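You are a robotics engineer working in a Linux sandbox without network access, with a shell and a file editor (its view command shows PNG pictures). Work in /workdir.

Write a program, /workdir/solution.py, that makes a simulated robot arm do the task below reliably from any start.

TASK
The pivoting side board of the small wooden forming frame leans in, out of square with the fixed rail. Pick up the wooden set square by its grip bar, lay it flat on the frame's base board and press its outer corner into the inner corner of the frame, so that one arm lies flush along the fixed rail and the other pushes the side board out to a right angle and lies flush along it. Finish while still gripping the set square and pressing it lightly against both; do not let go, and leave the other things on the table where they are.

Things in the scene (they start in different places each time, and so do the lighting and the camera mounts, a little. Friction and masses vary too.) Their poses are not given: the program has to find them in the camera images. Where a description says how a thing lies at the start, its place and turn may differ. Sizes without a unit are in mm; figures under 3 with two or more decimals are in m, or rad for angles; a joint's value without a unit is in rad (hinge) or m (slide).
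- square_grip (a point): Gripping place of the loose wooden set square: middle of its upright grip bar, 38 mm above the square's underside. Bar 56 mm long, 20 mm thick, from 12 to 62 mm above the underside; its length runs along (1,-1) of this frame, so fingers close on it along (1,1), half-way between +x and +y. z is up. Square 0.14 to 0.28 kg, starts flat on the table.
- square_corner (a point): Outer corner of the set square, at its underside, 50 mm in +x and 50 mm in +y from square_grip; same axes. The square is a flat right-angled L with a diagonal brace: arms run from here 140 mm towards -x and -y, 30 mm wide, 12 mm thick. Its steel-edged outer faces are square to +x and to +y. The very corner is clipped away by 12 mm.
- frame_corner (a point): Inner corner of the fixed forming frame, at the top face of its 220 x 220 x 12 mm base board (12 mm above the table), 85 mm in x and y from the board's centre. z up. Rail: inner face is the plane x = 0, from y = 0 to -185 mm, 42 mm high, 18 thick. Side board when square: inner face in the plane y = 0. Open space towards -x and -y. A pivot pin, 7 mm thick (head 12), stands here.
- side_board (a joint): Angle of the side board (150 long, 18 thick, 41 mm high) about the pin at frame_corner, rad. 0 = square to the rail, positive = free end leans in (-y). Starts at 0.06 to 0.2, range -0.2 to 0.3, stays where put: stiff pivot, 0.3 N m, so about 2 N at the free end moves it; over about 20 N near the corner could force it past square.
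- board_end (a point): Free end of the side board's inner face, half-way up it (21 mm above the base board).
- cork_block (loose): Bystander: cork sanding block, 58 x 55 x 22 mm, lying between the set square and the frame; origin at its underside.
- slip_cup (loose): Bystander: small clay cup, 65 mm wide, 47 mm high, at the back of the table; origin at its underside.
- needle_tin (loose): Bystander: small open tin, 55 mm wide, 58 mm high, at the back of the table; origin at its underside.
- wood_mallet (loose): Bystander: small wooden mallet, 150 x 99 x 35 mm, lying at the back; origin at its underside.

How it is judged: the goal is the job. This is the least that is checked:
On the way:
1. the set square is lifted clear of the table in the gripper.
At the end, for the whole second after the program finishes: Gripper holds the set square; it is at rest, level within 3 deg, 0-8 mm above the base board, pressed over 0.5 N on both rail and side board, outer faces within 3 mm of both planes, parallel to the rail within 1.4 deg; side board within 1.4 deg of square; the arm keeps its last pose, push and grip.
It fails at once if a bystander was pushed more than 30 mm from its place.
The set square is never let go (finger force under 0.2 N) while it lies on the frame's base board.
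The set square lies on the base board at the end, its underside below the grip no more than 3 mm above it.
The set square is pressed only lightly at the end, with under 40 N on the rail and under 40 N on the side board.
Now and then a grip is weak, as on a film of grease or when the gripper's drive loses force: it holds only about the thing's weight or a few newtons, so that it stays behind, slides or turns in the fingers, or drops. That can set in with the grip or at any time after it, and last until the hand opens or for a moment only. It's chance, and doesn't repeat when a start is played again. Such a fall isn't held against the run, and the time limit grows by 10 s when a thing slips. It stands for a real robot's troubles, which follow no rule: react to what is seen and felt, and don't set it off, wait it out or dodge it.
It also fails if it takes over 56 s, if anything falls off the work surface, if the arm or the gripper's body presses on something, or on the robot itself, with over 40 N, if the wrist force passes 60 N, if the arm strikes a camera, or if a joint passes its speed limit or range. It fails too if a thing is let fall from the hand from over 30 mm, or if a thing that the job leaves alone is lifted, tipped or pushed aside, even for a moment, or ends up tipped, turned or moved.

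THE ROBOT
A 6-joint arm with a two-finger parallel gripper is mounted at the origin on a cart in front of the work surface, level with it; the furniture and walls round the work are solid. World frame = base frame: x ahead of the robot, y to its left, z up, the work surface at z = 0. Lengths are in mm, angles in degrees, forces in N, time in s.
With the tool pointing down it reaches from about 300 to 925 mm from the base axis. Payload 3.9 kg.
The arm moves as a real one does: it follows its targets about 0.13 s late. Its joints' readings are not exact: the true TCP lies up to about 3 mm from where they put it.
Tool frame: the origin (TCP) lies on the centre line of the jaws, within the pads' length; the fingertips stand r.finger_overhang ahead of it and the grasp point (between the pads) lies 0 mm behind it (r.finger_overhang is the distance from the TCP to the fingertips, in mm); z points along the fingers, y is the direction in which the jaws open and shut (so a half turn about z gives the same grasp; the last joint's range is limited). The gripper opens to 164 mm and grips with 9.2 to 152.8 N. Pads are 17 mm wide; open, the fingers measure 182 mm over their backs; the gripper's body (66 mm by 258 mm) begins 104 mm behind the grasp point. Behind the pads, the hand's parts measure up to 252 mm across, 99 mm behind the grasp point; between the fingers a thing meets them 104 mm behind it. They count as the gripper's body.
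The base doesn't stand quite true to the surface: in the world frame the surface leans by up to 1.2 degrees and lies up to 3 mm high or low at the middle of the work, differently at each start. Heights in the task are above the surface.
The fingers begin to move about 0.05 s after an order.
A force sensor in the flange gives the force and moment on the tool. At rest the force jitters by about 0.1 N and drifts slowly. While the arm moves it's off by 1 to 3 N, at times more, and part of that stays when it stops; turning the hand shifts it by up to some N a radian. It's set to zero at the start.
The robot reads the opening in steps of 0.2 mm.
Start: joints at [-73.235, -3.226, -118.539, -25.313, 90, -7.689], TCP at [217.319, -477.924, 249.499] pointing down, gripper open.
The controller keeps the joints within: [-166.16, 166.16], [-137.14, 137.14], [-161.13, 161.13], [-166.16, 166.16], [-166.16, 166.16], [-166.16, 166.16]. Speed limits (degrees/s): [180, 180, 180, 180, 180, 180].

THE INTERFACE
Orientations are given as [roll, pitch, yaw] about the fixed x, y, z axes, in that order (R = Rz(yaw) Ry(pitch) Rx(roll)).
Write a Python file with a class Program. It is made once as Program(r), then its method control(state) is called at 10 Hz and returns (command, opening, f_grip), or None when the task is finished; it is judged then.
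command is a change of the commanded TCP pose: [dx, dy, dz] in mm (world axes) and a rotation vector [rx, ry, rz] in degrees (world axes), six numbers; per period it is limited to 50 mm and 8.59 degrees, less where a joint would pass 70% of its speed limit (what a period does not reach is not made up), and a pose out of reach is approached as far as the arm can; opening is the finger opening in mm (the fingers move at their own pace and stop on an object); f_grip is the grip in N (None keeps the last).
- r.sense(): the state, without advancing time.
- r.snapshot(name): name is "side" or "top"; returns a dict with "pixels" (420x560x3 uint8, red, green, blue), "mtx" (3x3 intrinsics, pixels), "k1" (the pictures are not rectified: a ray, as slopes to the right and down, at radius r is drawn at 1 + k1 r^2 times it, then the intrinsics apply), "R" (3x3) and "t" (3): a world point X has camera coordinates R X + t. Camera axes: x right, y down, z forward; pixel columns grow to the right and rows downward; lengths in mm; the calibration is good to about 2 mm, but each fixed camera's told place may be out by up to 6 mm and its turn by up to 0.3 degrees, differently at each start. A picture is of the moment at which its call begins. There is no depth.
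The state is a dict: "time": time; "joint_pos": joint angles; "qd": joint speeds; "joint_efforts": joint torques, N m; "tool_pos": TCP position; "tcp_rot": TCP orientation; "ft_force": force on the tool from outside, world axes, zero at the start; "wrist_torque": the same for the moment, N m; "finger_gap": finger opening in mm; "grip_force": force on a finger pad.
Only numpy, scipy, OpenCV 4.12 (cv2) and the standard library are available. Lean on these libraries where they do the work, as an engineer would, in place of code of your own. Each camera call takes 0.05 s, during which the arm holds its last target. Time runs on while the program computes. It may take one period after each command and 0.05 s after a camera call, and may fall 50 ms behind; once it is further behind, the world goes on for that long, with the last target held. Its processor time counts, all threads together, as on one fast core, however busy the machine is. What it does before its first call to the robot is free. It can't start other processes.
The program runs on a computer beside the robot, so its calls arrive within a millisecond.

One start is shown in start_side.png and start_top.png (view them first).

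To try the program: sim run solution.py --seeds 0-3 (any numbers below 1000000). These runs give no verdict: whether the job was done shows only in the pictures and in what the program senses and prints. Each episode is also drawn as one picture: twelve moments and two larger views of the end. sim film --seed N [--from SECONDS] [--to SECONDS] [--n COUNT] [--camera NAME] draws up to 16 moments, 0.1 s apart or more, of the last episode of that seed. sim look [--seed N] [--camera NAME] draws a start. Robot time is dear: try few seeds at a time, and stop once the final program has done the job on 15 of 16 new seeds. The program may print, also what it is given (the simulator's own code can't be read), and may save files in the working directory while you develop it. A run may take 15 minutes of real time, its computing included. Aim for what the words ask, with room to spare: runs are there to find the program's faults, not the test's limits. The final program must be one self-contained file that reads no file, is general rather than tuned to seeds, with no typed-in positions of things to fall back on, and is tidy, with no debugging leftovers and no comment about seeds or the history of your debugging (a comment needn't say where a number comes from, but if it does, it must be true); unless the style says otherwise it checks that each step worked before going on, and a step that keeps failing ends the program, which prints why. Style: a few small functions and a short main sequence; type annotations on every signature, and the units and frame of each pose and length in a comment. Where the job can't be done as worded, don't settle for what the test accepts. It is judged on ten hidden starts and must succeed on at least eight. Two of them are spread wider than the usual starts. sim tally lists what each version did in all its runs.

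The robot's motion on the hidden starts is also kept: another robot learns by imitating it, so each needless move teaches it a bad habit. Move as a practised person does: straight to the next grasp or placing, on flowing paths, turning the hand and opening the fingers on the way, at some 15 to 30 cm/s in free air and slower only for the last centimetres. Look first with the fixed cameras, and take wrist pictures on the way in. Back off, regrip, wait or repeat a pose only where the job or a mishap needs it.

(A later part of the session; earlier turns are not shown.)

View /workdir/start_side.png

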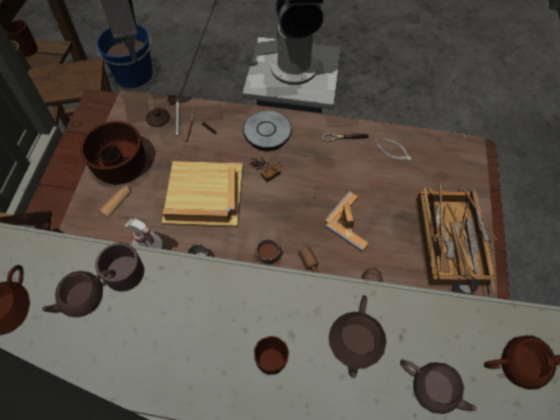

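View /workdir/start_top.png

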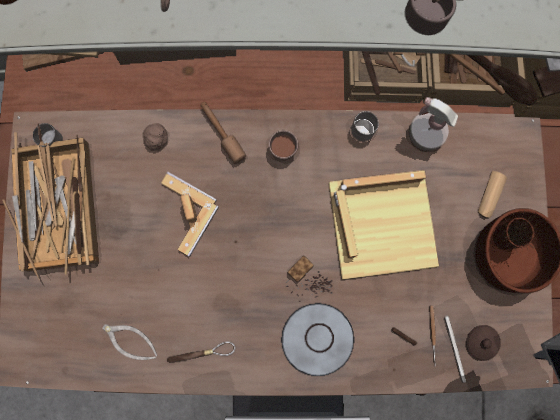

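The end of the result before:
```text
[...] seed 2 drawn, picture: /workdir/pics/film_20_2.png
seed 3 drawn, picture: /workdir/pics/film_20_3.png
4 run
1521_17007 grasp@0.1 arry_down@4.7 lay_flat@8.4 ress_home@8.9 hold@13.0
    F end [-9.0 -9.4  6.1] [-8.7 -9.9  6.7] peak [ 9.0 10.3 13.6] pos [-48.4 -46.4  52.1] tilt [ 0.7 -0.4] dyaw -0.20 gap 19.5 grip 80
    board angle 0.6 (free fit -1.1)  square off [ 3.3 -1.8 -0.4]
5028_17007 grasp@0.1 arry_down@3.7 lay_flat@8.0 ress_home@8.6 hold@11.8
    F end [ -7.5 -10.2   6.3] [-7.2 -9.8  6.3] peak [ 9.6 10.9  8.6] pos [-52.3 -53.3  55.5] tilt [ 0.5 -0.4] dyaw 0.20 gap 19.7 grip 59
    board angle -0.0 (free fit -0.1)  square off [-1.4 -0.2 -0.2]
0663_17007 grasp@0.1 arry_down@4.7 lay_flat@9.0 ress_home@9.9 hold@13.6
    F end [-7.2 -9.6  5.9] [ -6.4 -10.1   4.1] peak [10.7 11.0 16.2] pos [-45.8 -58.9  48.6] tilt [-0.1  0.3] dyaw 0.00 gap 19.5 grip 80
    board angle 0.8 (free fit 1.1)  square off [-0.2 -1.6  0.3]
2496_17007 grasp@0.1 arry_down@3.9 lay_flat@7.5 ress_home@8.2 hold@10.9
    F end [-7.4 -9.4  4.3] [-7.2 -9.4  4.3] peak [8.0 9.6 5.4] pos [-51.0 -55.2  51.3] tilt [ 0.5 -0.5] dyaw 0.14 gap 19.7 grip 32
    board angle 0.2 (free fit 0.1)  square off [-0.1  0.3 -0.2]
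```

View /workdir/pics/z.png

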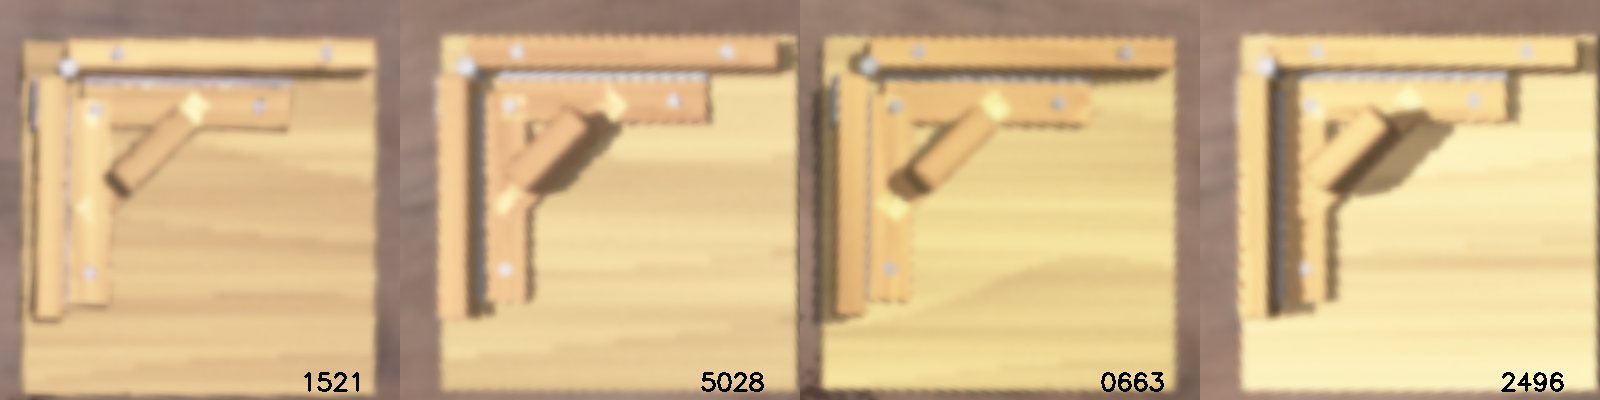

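```bash
cd /workdir; python3 an.py t 2496 3.3 12; python3 an.py t 0663 7.5 14
```

```text
3.3 grasp [  56.8 -407.9   38.0] [0.00 0.00 46.81] e [ 0.1 -0.0  7.2] F [-0.1  1.3 -0.3] M [12  7 -7] 70.1 0.0
3.4 grasp [  56.8 -407.9   38.0] [0.00 0.00 46.81] e [0.2 0.0 2.9] F [-0.1  1.7 -0.4] M [19  2  9] 70.1 0.0
3.5 grasp [  56.8 -407.9   38.0] [0.00 0.00 46.81] e [ 0.3 -0.0  1.4] F [-0.1  1.3  0.4] M [12 -3  4] 66.8 0.0
3.6 grasp [  56.8 -407.9   38.0] [0.00 0.00 46.81] e [ 0.4 -0.1  1.0] F [-0.1  1.4  0.8] M [ -1 -11   4] 53.8 0.0
3.7 grasp [  56.8 -407.9   38.0] [0.00 0.00 46.81] e [0.4 0.0 0.8] F [-0.3  1.3  0.8] M [  4   6 -12] 39.3 0.0
3.8 grasp [  56.8 -407.9   38.0] [0.00 0.00 46.81] e [ 0.3 -0.1  0.7] F [-0.1  0.3  1.6] M [-220   -1   -4] 24.3 0.3
3.9 carry_down [  56.8 -407.9   40.0] [0.00 0.00 46.81] e [ 0.4 -0.0 -1.2] F [-1.3  1.4  4.5] M [320 318  57] 19.7 59.9
4.0 carry_down [  56.8 -407.9   46.0] [0.00 0.00 46.81] e [ 0.5 -0.0 -7.2] F [-0.5  2.0  4.1] M [413 162  35] 19.7 59.9
4.1 carry_down [  56.8 -407.9   58.0] [0.00 0.00 46.81] e [ -0.7  -0.1 -18.5] F [ 0.3  1.3 -2.8] M [ 0 -9 -1] 19.7 59.8
4.2 carry_down [  56.8 -407.9   74.0] [0.00 0.00 46.81] e [ -1.7  -0.0 -29.6] F [-1.3  1.9 -3.7] M [ 3 17 -8] 19.7 59.8
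4.3 carry_down [  56.8 -407.9   92.0] [0.00 0.00 46.81] e [ -1.0  -0.2 -36.4] F [ 0.4  1.6 -3.4] M [  9 -26   9] 19.7 59.8
4.4 carry_down [  56.2 -406.1  108.8] [0.00 0.00 46.55] e [  0.0  -2.0 -38.2] F [-0.4  1.9 -3.3] M [ -4 -18   0] 19.7 59.8
4.5 carry_down [  53.6 -399.6  122.3] [0.00 0.00 45.60] e [  2.7  -8.4 -34.8] F [-1.5  2.6 -1.5] M [ 10 -51 -13] 19.7 59.8
4.6 carry_down [  48.2 -385.6  130.7] [0.00 0.00 43.54] e [  7.7 -21.1 -26.4] F [ 0.5  0.4 -1.7] M [-101  -67   19] 19.7 59.8
4.7 carry_down [  40.0 -364.7  134.2] [0.00 0.00 40.45] e [ 13.7 -36.3 -15.8] F [ 0.8 -0.7 -0.7] M [-187 -100   11] 19.7 59.8
4.8 carry_down [  30.3 -339.7  135.0] [0.00 0.00 36.77] e [ 19.4 -48.9  -6.4] F [ 1.0  0.1 -0.9] M [-193 -130    3] 19.7 59.8
4.9 carry_down [  20.2 -313.6  135.0] [0.00 0.00 32.92] e [ 22.7 -56.0  -1.1] F [ 0.2 -0.3 -1.6] M [-126  -71    1] 19.7 59.8
5.0 carry_down [  10.0 -287.5  135.0] [0.00 0.00 29.07] e [ 23.5 -58.6   0.4] F [-0.2  0.4 -3.6] M [-26 -51 -11] 19.7 59.8
5.1 carry_down [  -0.2 -261.5  135.0] [0.00 0.00 25.22] e [ 23.5 -59.2   0.5] F [ 0.9  0.2 -3.2] M [  0 -12  -2] 19.7 59.8
5.2 carry_down [ -10.3 -235.4  135.0] [0.00 0.00 21.37] e [ 23.6 -59.3   0.7] F [ 0.2  0.8 -3.2] M [ 21 -16   2] 19.7 59.8
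5.3 carry_down [ -20.5 -209.3  135.0] [0.00 0.00 17.52] e [ 23.6 -59.3   0.7] F [-0.3  0.9 -2.7] M [ 15  -8 -10] 19.7 59.8
5.4 carry_down [ -30.6 -183.2  135.0] [0.00 0.00 13.68] e [ 23.7 -59.3   0.7] F [-0.1  1.5 -1.8] M [ 8 -1  3] 19.7 59.8
5.5 carry_down [ -40.8 -157.1  135.0] [0.00 0.00 9.83] e [ 23.7 -59.4   0.7] F [-0.8  0.1 -2.4] M [11 -1  1] 19.7 59.8
5.6 carry_down [ -50.4 -132.3  134.4] [0.00 0.00 6.17] e [ 23.1 -58.1   1.3] F [ 0.4  1.3 -1.7] M [ 39 -46  11] 19.7 59.8
5.7 carry_down [ -58.5 -111.7  131.6] [0.00 0.00 3.13] e [ 20.6 -53.0   3.9] F [ 0.7  0.4 -1.6] M [38 32  3] 19.7 59.8
5.8 carry_down [-63.7 -98.2 125.4] [0.00 0.00 1.14] e [ 16.2 -42.0   9.5] F [ 0.2  0.6 -1.9] M [117  47   0] 19.7 59.8
5.9 carry_down [-66.1 -92.1 115.4] [0.00 0.00 0.24] e [ 10.3 -27.2  16.9] F [-0.3  1.1 -1.0] M [190  71  -2] 19.7 59.8
6.0 carry_down [-66.7 -90.5 104.1] [0.00 0.00 0.00] e [  5.3 -13.9  22.8] F [-0.9  1.2 -1.9] M [184 165   0] 19.7 59.8
6.1 carry_down [-66.7 -90.5  93.9] [0.00 0.00 0.00] e [ 3.0 -5.2 25.1] F [-0.3  1.4 -1.1] M [177  53 -16] 19.7 59.8
6.2 carry_down [-66.7 -90.5  86.6] [0.00 0.00 0.00] e [ 1.5 -1.9 21.7] F [ 0.5  1.0 -2.0] M [89 66  3] 19.7 59.8
6.3 carry_down [-66.7 -90.5  81.1] [0.00 0.00 0.00] e [ 1.1 -1.1 17.0] F [ 1.0 -0.2 -2.5] M [31 21 11] 19.7 29.9
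6.4 carry_down [-66.7 -90.5  76.6] [0.00 0.00 0.00] e [ 0.8 -0.9 13.3] F [-0.3 -0.1 -2.1] M [10  8 -3] 19.7 29.9
6.5 carry_down [-66.7 -90.5  72.1] [0.00 0.00 0.00] e [ 0.6 -0.7 11.5] F [-0.2 -0.5 -2.3] M [18 24  0] 19.7 30.0
6.6 carry_down [-66.7 -90.5  67.8] [0.00 0.00 0.00] e [ 0.5 -0.5 10.7] F [-0.4 -0.4 -2.0] M [16 18  5] 19.7 30.0
6.7 carry_down [-66.7 -90.5  64.2] [0.00 0.00 0.00] e [ 0.4 -0.5  9.6] F [ 0.7  0.1 -2.1] M [15 13  6] 19.7 30.0
6.8 carry_down [-66.7 -90.5  61.5] [0.00 0.00 0.00] e [ 0.3 -0.4  7.9] F [ 0.9  0.4 -2.1] M [11 15  7] 19.7 30.0
6.9 carry_down [-66.7 -90.5  59.6] [0.00 0.00 0.00] e [ 0.2 -0.4  6.1] F [-0.0  0.2 -1.9] M [ 7 12  1] 19.7 30.0
7.0 carry_down [-66.7 -90.5  58.1] [0.00 0.00 0.00] e [ 0.2 -0.4  4.6] F [ 0.2  0.1 -1.7] M [14  4  6] 19.7 30.0
7.1 carry_down [-66.7 -90.5  56.7] [0.00 0.00 0.00] e [ 0.2 -0.4  3.9] F [-0.3 -0.1 -1.8] M [10  3 -8] 19.7 30.0
7.2 carry_down [-66.7 -90.5  55.3] [0.00 0.00 0.00] e [ 0.2 -0.3  3.7] F [-0.3 -0.0 -1.4] M [  5  -2 -12] 19.7 30.0
7.3 carry_down [-66.7 -90.5  53.9] [0.00 0.00 0.00] e [ 0.2 -0.4  3.6] F [-0.1  0.1 -1.5] M [ 8 19  2] 19.7 30.0
7.4 carry_down [-66.7 -90.5  52.5] [0.00 0.00 0.00] e [ 0.3 -0.3  3.7] F [-0.5 -0.3  0.4] M [-65  -4 -18] 19.7 30.0
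7.5 lay_flat [-66.8 -90.5  54.5] [0.05 -0.11 0.00] e [ 0.7 -0.1  0.8] F [-1.1 -0.8  3.2] M [-123  110    5] 19.7 30.0
7.6 lay_flat [-66.9 -90.6  54.0] [0.13 -0.26 0.00] e [ 0.7 -0.1  0.2] F [-0.0  0.2  2.4] M [ 216 -240   -7] 19.7 30.0
7.7 lay_flat [-66.9 -90.6  53.7] [0.17 -0.33 0.00] e [ 0.5 -0.1  0.5] F [1.0 0.9 1.9] M [ 356 -433  -20] 19.7 30.0
7.8 lay_flat [-67.0 -90.7  53.3] [0.24 -0.43 0.00] e [ 0.3 -0.1  0.9] F [0.9 0.3 1.6] M [ 205 -422  -47] 19.7 30.0
7.9 lay_flat [-67.0 -90.7  52.8] [0.31 -0.55 0.00] e [ 0.1 -0.0  1.4] F [ 0.4 -0.3  0.5] M [  57 -310  -45] 19.7 30.0
8.0 lay_flat [-67.0 -90.8  52.4] [0.45 -0.52 0.00] e [-0.0  0.0  1.7] F [ 0.0 -1.3  2.3] M [-158   24  -19] 19.7 30.0
8.1 lay_flat [-67.0 -90.9  52.2] [0.52 -0.49 0.00] e [-0.0  0.1  1.5] F [-0.5 -0.8  3.6] M [-122  140  -16] 19.7 30.0
8.2 press_home [-65.5 -88.4  52.2] [0.52 -0.49 0.00] e [-1.4 -2.5  1.0] F [-0.2 -0.0  3.2] M [-5 85  0] 19.7 30.0
8.3 press_home [-64.2 -85.9  52.3] [0.52 -0.49 0.00] e [-2.8 -5.0  0.4] F [-0.7  0.2  3.5] M [-45  72 -15] 19.7 32.3
8.4 press_home [-62.9 -83.4  52.4] [0.52 -0.49 0.00] e [-3.0 -6.6 -0.1] F [-0.9 -1.4  2.8] M [-282  232   -3] 19.7 32.3
8.5 press_home [-61.8 -80.9  52.3] [0.52 -0.49 0.00] e [-2.7 -6.8 -0.0] F [ 0.1 -1.3  0.3] M [-145   49   -9] 19.7 32.3
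8.6 press_home [-60.8 -78.4  52.3] [0.52 -0.49 0.00] e [-2.4 -6.6  0.2] F [ 0.1 -0.9 -0.6] M [-93  24  -5] 19.7 32.3
8.7 press_home [-59.8 -75.9  52.2] [0.52 -0.49 0.00] e [-2.2 -6.3  0.3] F [-0.2 -0.8 -0.8] M [-73  14  -9] 19.7 32.3
8.8 press_home [-58.9 -73.6  52.1] [0.52 -0.49 0.00] e [-2.0 -5.8  0.4] F [ 0.3 -1.0 -0.6] M [-68  26   8] 19.7 32.3
8.9 press_home [-58.1 -71.5  52.1] [0.52 -0.49 0.00] e [-1.8 -5.5  0.5] F [-0.3 -3.1  1.1] M [-790  175  230] 19.7 32.3
9.0 press_home [-57.3 -69.6  52.1] [0.52 -0.49 0.00] e [-1.6 -5.1  0.5] F [-0.9 -3.4  1.7] M [-803  212  237] 19.7 32.3
9.1 press_home [-56.5 -67.8  52.1] [0.52 -0.49 0.00] e [-1.6 -4.7  0.5] F [-0.7 -3.2  1.7] M [-782  161  212] 19.7 32.3
9.2 press_home [-55.7 -66.2  52.1] [0.52 -0.49 0.00] e [-1.6 -4.3  0.5] F [-0.9 -3.6  1.4] M [-801  173  229] 19.7 32.3
9.3 press_home [-54.9 -64.7  52.1] [0.52 -0.49 0.00] e [-1.5 -3.9  0.5] F [-0.8 -3.9  1.8] M [-828  203  224] 19.7 32.3
9.4 press_home [-54.1 -63.3  52.1] [0.52 -0.49 0.00] e [-1.6 -3.6  0.5] F [-1.2 -3.5  2.2] M [-832  229  232] 19.7 32.3
9.5 press_home [-53.3 -62.0  52.2] [0.52 -0.49 0.00] e [-1.6 -3.4  0.4] F [-1.0 -3.8  2.1] M [-848  234  232] 19.7 32.3
9.6 press_home [-52.5 -60.9  52.2] [0.52 -0.49 0.00] e [-1.6 -3.2  0.4] F [-1.1 -3.9  2.2] M [-828  247  232] 19.7 32.3
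9.7 press_home [-51.7 -59.8  52.2] [0.52 -0.49 0.00] e [-1.6 -2.9  0.4] F [-1.1 -3.6  2.5] M [-836  270  234] 19.7 32.3
9.8 press_home [-50.9 -58.8  52.3] [0.52 -0.49 0.00] e [-1.6 -2.7  0.4] F [-1.2 -3.7  2.3] M [-844  277  247] 19.7 32.3
9.9 press_home [-50.1 -57.9  52.3] [0.52 -0.49 0.00] e [-1.8 -2.5  0.3] F [-2.7 -3.7  2.2] M [-829  638  154] 19.7 32.3
10.0 press_home [-49.3 -57.1  52.4] [0.52 -0.49 0.00] e [-1.9 -2.4  0.2] F [-4.2 -4.2  2.9] M [-952 1007   23] 19.7 32.3
10.1 press_home [-49.8 -56.3  52.4] [0.52 -0.49 0.04] e [-0.9 -2.5 -0.1] F [-5.8 -5.4  2.2] M [-1308  1479   -41] 19.7 32.3
10.2 press_home [-49.9 -55.5  52.4] [0.52 -0.49 0.08] e [-0.6 -2.5 -0.4] F [-6.3 -5.9  2.6] M [-1380  1661   -42] 19.7 32.3
10.3 press_home [-49.8 -54.7  52.4] [0.52 -0.49 0.09] e [-0.6 -2.6 -0.4] F [-4.0 -4.7  0.2] M [-1114  1120   -59] 19.7 32.3
10.4 press_home [-49.8 -53.9  52.3] [0.52 -0.49 0.11] e [-0.7 -2.5 -0.2] F [-4.0 -4.3  0.1] M [-1051  1028   -62] 19.7 32.3
10.5 press_home [-49.8 -53.1  52.4] [0.52 -0.49 0.14] e [-0.7 -2.8 -0.4] F [-6.5 -7.9  2.5] M [-1908  1702   -74] 19.7 32.3
10.6 press_home [-49.9 -53.5  52.4] [0.52 -0.49 0.14] e [-0.8 -2.0 -0.8] F [-8.0 -9.5  2.7] M [-2349  2085   -78] 19.7 32.3
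10.7 press_home [-49.9 -53.5  52.5] [0.52 -0.49 0.14] e [-1.1 -1.8 -1.1] F [-7.5 -9.3  2.5] M [-2521  2154   -86] 19.7 32.3
10.8 press_home [-49.9 -53.5  52.5] [0.52 -0.49 0.14] e [-1.1 -1.7 -1.2] F [-7.7 -9.4  2.7] M [-2450  2117   -95] 19.7 32.3
10.9 hold [-49.9 -53.5  52.5] [0.52 -0.49 0.14] e [-1.1 -1.8 -1.2] F [-7.5 -9.3  2.5] M [-2452  2128   -78] 19.7 32.3
11.0 hold [-49.9 -53.5  52.5] [0.52 -0.49 0.14] e [-1.1 -1.7 -1.2] F [-7.1 -9.0  2.5] M [-2399  2011   -86] 19.7 32.3
11.1 hold [-49.9 -53.5  52.5] [0.52 -0.49 0.14] e [-1.1 -1.7 -1.1] F [-7.2 -9.0  2.4] M [-2395  2025   -80] 19.7 32.3
11.2 hold [-49.9 -53.5  52.5] [0.52 -0.49 0.14] e [-1.1 -1.7 -1.2] F [-7.2 -8.9  2.7] M [-2403  2012   -88] 19.7 32.3
11.3 hold [-49.9 -53.5  52.5] [0.52 -0.49 0.14] e [-1.1 -1.7 -1.2] F [-7.3 -9.1  2.5] M [-2400  2021   -88] 19.7 32.3
11.4 hold [-49.9 -53.5  52.5] [0.52 -0.49 0.14] e [-1.1 -1.7 -1.2] F [-6.9 -9.1  2.4] M [-2400  2005   -84] 19.7 32.3
11.5 hold [-49.9 -53.5  52.5] [0.52 -0.49 0.14] e [-1.1 -1.7 -1.2] F [-7.3 -9.5  2.6] M [-2395  2018   -81] 19.7 32.3
11.6 hold [-49.9 -53.5  52.5] [0.52 -0.49 0.14] e [-1.1 -1.7 -1.2] F [-7.3 -9.3  2.6] M [-2400  2026   -87] 19.7 32.3
11.7 hold [-49.9 -53.5  52.5] [0.52 -0.49 0.14] e [-1.1 -1.8 -1.2] F [-7.2 -9.2  2.5] M [-2400  2020   -80] 19.7 32.3
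11.8 hold [-49.9 -53.5  52.5] [0.52 -0.49 0.14] e [-1.1 -1.7 -1.2] F [-7.5 -8.9  2.4] M [-2396  2026   -86] 19.7 32.3
11.9 hold [-49.9 -53.5  52.5] [0.52 -0.49 0.14] e [-1.1 -1.7 -1.2] F [-7.2 -9.3  2.6] M [-2388  2034   -89] 19.7 32.3
7.5 carry_down [-67.6 -84.5  73.4] [0.00 0.00 0.00] e [ 0.2 -0.1 11.6] F [ 2.2  2.0 -1.6] M [ 20 -15  68] 19.7 29.9
7.6 carry_down [-67.6 -84.5  69.1] [0.00 0.00 0.00] e [ 0.2 -0.2 10.7] F [ 2.6  2.6 -2.3] M [19 -3 51] 19.7 29.9
7.7 carry_down [-67.6 -84.5  65.2] [0.00 0.00 0.00] e [ 0.2 -0.3  9.8] F [ 3.0  2.4 -1.5] M [ 11 -25  64] 19.7 29.9
7.8 carry_down [-67.6 -84.5  62.2] [0.00 0.00 0.00] e [ 0.1 -0.4  8.4] F [ 2.7  2.5 -1.5] M [ 11 -11  60] 19.7 29.9
7.9 carry_down [-67.6 -84.5  60.1] [0.00 0.00 0.00] e [ 0.1 -0.4  6.6] F [ 2.6  2.0 -2.0] M [ 12 -13  49] 19.7 29.9
8.0 carry_down [-67.6 -84.5  58.6] [0.00 0.00 0.00] e [ 0.1 -0.3  5.0] F [ 2.7  2.4 -1.7] M [14 -8 64] 19.7 29.9
8.1 carry_down [-67.6 -84.5  57.2] [0.00 0.00 0.00] e [ 0.0 -0.4  4.1] F [ 2.7  2.3 -1.7] M [19 -8 53] 19.7 29.9
8.2 carry_down [-67.6 -84.5  55.8] [0.00 0.00 0.00] e [ 0.1 -0.4  3.8] F [ 2.6  2.7 -2.0] M [ 6 -7 66] 19.7 29.9
8.3 carry_down [-67.6 -84.5  54.4] [0.00 0.00 0.00] e [ 0.1 -0.4  3.7] F [ 2.4  2.4 -1.4] M [ 20 -27  56] 19.7 29.9
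8.4 carry_down [-67.6 -84.5  53.0] [0.00 0.00 0.00] e [ 0.1 -0.4  3.6] F [ 2.6  2.5 -1.6] M [ 23 -15  58] 19.7 29.9
8.5 carry_down [-67.6 -84.5  51.6] [0.00 0.00 0.00] e [ 0.1 -0.4  3.7] F [ 2.5  2.2 -1.5] M [ 18 -15  52] 19.7 29.9
8.6 carry_down [-67.6 -84.5  50.2] [0.00 0.00 0.00] e [ 0.1 -0.4  3.6] F [ 2.5  2.7 -1.6] M [21 -7 65] 19.7 29.9
8.7 carry_down [-67.6 -84.5  48.8] [0.00 0.00 0.00] e [ 0.1 -0.4  3.6] F [ 2.4  2.1 -1.7] M [ 19 -11  53] 19.7 29.9
8.8 carry_down [-67.6 -84.5  47.4] [0.00 0.00 0.00] e [ 0.1 -0.4  3.6] F [ 2.7  2.7 -1.5] M [ 14 -13  69] 19.7 29.9
8.9 carry_down [-67.6 -84.5  46.0] [0.00 0.00 0.00] e [ 0.1 -0.4  3.6] F [ 2.2  2.2 -1.0] M [19 26 53] 19.7 29.9
9.0 lay_flat [-67.5 -84.4  48.3] [-0.16 0.24 0.00] e [ 0.4 -0.8  0.6] F [0.9 4.5 8.8] M [419 856  32] 19.7 30.0
9.1 lay_flat [-67.2 -84.4  48.5] [-0.33 0.54 0.00] e [ 0.6 -1.1 -0.0] F [ 1.5  5.6 14.6] M [772 832  59] 19.7 30.1
9.2 lay_flat [-67.1 -84.3  48.5] [-0.40 0.69 0.00] e [ 0.1 -1.3  0.2] F [4.7 2.4 6.5] M [ -50 -370   85] 19.7 30.0
9.3 lay_flat [-67.1 -84.3  48.3] [-0.43 0.66 0.00] e [-0.2 -1.2  0.2] F [4.3 2.1 4.0] M [-119 -513   68] 19.7 30.0
9.4 lay_flat [-67.3 -84.4  48.1] [-0.33 0.52 0.00] e [-0.2 -1.1  0.5] F [3.2 1.5 5.0] M [-148 -440   13] 19.7 30.0
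9.5 lay_flat [-67.4 -84.4  47.8] [-0.16 0.35 0.00] e [ 0.0 -1.0  0.8] F [2.5 0.6 5.2] M [-289 -314   -4] 19.7 30.0
9.6 lay_flat [-67.5 -84.5  47.5] [-0.06 0.27 0.00] e [ 0.2 -0.9  1.3] F [2.2 1.4 2.2] M [-139  -60   38] 19.7 30.0
9.7 lay_flat [-67.5 -84.5  47.1] [-0.07 0.26 0.00] e [ 0.3 -0.2  1.5] F [ 2.9  2.3 -0.0] M [ -66 -110   46] 19.7 30.0
9.8 lay_flat [-67.4 -84.5  47.0] [-0.12 0.27 0.00] e [ 0.4 -0.3  1.6] F [0.8 3.3 5.5] M [175 498  34] 19.7 30.0
9.9 press_home [-66.0 -82.0  47.3] [-0.12 0.27 0.00] e [-0.8 -2.9  1.3] F [0.0 3.8 8.3] M [276 741  45] 19.7 30.0
10.0 press_home [-64.7 -79.8  47.6] [-0.12 0.27 0.00] e [-2.0 -5.1  1.0] F [-0.4  1.1  8.0] M [-374  861   28] 19.5 80.0
10.1 press_home [-63.5 -77.7  47.8] [-0.12 0.27 0.00] e [-2.8 -6.2  0.8] F [ 1.3 -0.1  7.1] M [-646  352   57] 19.5 80.0
10.2 press_home [-62.4 -75.8  48.0] [-0.12 0.27 0.00] e [-2.9 -5.9  0.6] F [ 2.1 -0.1  5.6] M [-547  317   71] 19.5 80.0
10.3 press_home [-61.4 -74.1  48.1] [-0.12 0.27 0.00] e [-2.9 -5.4  0.5] F [2.1 0.3 4.1] M [-486  269   54] 19.5 80.0
10.4 press_home [-60.4 -72.5  48.2] [-0.12 0.27 0.00] e [-2.8 -4.9  0.3] F [1.9 0.5 3.9] M [-449  258   56] 19.5 80.0
10.5 press_home [-59.6 -71.0  48.2] [-0.12 0.27 0.00] e [-2.5 -4.4  0.3] F [2.5 0.8 3.3] M [-409  216   59] 19.5 80.0
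10.6 press_home [-58.8 -69.7  48.3] [-0.12 0.27 0.00] e [-2.2 -3.8  0.2] F [2.5 0.9 1.9] M [-382  205   70] 19.5 80.0
10.7 press_home [-58.0 -68.4  48.3] [-0.12 0.27 0.00] e [-2.0 -3.3  0.2] F [2.2 0.9 1.7] M [-363  178   46] 19.5 80.0
10.8 press_home [-57.2 -67.3  48.3] [-0.12 0.27 0.00] e [-2.0 -3.0  0.2] F [2.0 1.1 1.0] M [-333  159   61] 19.5 80.0
10.9 press_home [-56.4 -66.2  48.2] [-0.12 0.27 0.00] e [-1.9 -2.7  0.3] F [2.5 1.4 0.6] M [-281  146   62] 19.5 80.0
11.0 press_home [-55.6 -65.2  48.2] [-0.12 0.27 0.00] e [-1.9 -2.5  0.4] F [ 1.7 -0.4 -0.7] M [-725  223  249] 19.5 80.0
11.1 press_home [-54.8 -64.3  48.1] [-0.12 0.27 0.00] e [-1.9 -2.5  0.5] F [ 2.0 -0.1 -0.9] M [-714  204  269] 19.5 80.0
11.2 press_home [-54.0 -63.5  48.0] [-0.12 0.27 0.00] e [-1.9 -2.3  0.5] F [ 1.6 -0.6 -0.6] M [-716  220  263] 19.5 80.0
11.3 press_home [-53.2 -62.7  47.9] [-0.12 0.27 0.00] e [-1.8 -2.2  0.5] F [ 1.7 -0.5 -0.8] M [-713  218  256] 19.5 80.0
11.4 press_home [-52.4 -61.9  47.8] [-0.12 0.27 0.00] e [-1.8 -2.2  0.7] F [ 2.0 -0.6 -0.7] M [-742  246  269] 19.5 80.0
11.5 press_home [-51.6 -61.1  47.8] [-0.12 0.27 0.00] e [-1.7 -2.2  0.7] F [ 1.9 -1.0  0.0] M [-779  285  271] 19.5 80.0
11.6 press_home [-50.8 -60.3  47.7] [-0.12 0.27 0.00] e [-1.7 -2.3  0.7] F [ 1.2 -0.5  0.6] M [-811  348  270] 19.5 80.0
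11.7 press_home [-50.0 -59.5  47.7] [-0.12 0.27 0.00] e [-1.6 -2.3  0.7] F [ 1.3 -1.1  0.9] M [-837  370  268] 19.5 80.0
11.8 press_home [-49.2 -58.7  47.7] [-0.12 0.27 0.00] e [-1.6 -2.3  0.7] F [ 0.9 -0.9  1.3] M [-864  400  253] 19.5 80.0
11.9 press_home [-48.4 -57.9  47.7] [-0.12 0.27 0.00] e [-1.7 -2.4  0.6] F [ 1.2 -1.1  2.2] M [-885  426  262] 19.5 80.0
12.0 press_home [-47.6 -57.1  47.8] [-0.12 0.27 0.00] e [-1.7 -2.5  0.5] F [ 0.7 -2.9  2.5] M [-1221   587   196] 19.5 80.0
12.1 press_home [-46.8 -56.3  47.8] [-0.12 0.27 0.00] e [-2.0 -3.1  0.5] F [-0.2 -5.4  1.7] M [-1826   624   120] 19.5 80.0
12.2 press_home [-46.0 -56.8  47.8] [-0.12 0.27 0.00] e [-2.2 -2.5  0.6] F [-0.2 -6.6  1.7] M [-2337   690    44] 19.5 80.0
12.3 press_home [-45.2 -56.8  47.8] [-0.12 0.27 0.00] e [-2.3 -2.4  0.7] F [-0.4 -7.4  1.5] M [-2614   727     5] 19.5 80.0
12.4 press_home [-44.4 -56.7  47.8] [-0.12 0.27 0.00] e [-2.4 -2.4  0.7] F [-0.6 -6.7  1.7] M [-2345   661     9] 19.5 80.0
12.5 press_home [-44.8 -56.6  48.0] [-0.12 0.27 0.00] e [-1.3 -2.5  0.5] F [-3.0 -5.5  4.3] M [-2054  1364  -106] 19.5 80.0
12.6 press_home [-44.9 -56.4  48.3] [-0.12 0.27 0.00] e [-0.9 -2.7  0.1] F [-8.2 -4.2  9.3] M [-1679  2696  -265] 19.5 80.1
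12.7 press_home [-45.0 -56.3  48.6] [-0.12 0.27 0.00] e [-0.8 -2.8 -0.3] F [-7.5 -5.0  9.7] M [-1790  2515  -263] 19.5 80.1
12.8 press_home [-45.0 -56.2  48.8] [-0.12 0.27 0.00] e [-0.9 -2.8 -0.5] F [-4.5 -6.5  6.6] M [-2272  1647  -236] 19.5 80.1
12.9 press_home [-44.8 -56.2  48.9] [-0.12 0.27 0.00] e [-1.1 -2.8 -0.4] F [-0.7 -7.8  2.5] M [-2678   727  -223] 19.5 80.1
13.0 press_home [-44.5 -56.3  48.8] [-0.12 0.27 0.00] e [-1.3 -2.6 -0.3] F [-0.0 -8.5  1.0] M [-2918   512  -235] 19.5 80.1
13.1 press_home [-44.4 -56.3  48.9] [-0.12 0.27 0.00] e [-1.4 -2.6 -0.3] F [-1.4 -7.7  2.2] M [-2778   903  -223] 19.5 80.1
13.2 press_home [-44.3 -56.3  49.0] [-0.12 0.27 0.00] e [-1.5 -2.6 -0.4] F [-3.1 -7.4  3.2] M [-2637  1302  -233] 19.5 80.1
13.3 press_home [-44.2 -56.3  49.0] [-0.12 0.27 0.00] e [-1.6 -2.7 -0.5] F [-3.7 -7.2  3.4] M [-2563  1568  -226] 19.5 80.1
13.4 press_home [-44.2 -56.2  49.1] [-0.12 0.27 0.00] e [-1.6 -2.7 -0.6] F [-4.6 -7.2  3.6] M [-2544  1716  -235] 19.5 80.1
13.5 press_home [-44.2 -56.2  49.2] [-0.12 0.27 0.00] e [-1.6 -2.7 -0.7] F [-5.0 -6.8  4.5] M [-2527  1834  -217] 19.5 80.1
13.6 hold [-44.2 -56.2  49.2] [-0.12 0.27 0.00] e [-1.6 -2.7 -0.7] F [-4.7 -7.1  4.3] M [-2548  1844  -234] 19.5 80.1
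13.7 hold [-44.2 -56.2  49.2] [-0.12 0.27 0.00] e [-1.6 -2.7 -0.7] F [-3.7 -7.8  2.5] M [-2722  1530  -215] 19.5 80.1
13.8 hold [-44.2 -56.2  49.2] [-0.12 0.27 0.00] e [-1.6 -2.7 -0.7] F [-3.6 -7.7  2.2] M [-2728  1502  -230] 19.5 80.1
13.9 hold [-44.2 -56.2  49.2] [-0.12 0.27 0.00] e [-1.6 -2.7 -0.7] F [-3.4 -7.9  2.5] M [-2737  1495  -221] 19.5 80.1
```

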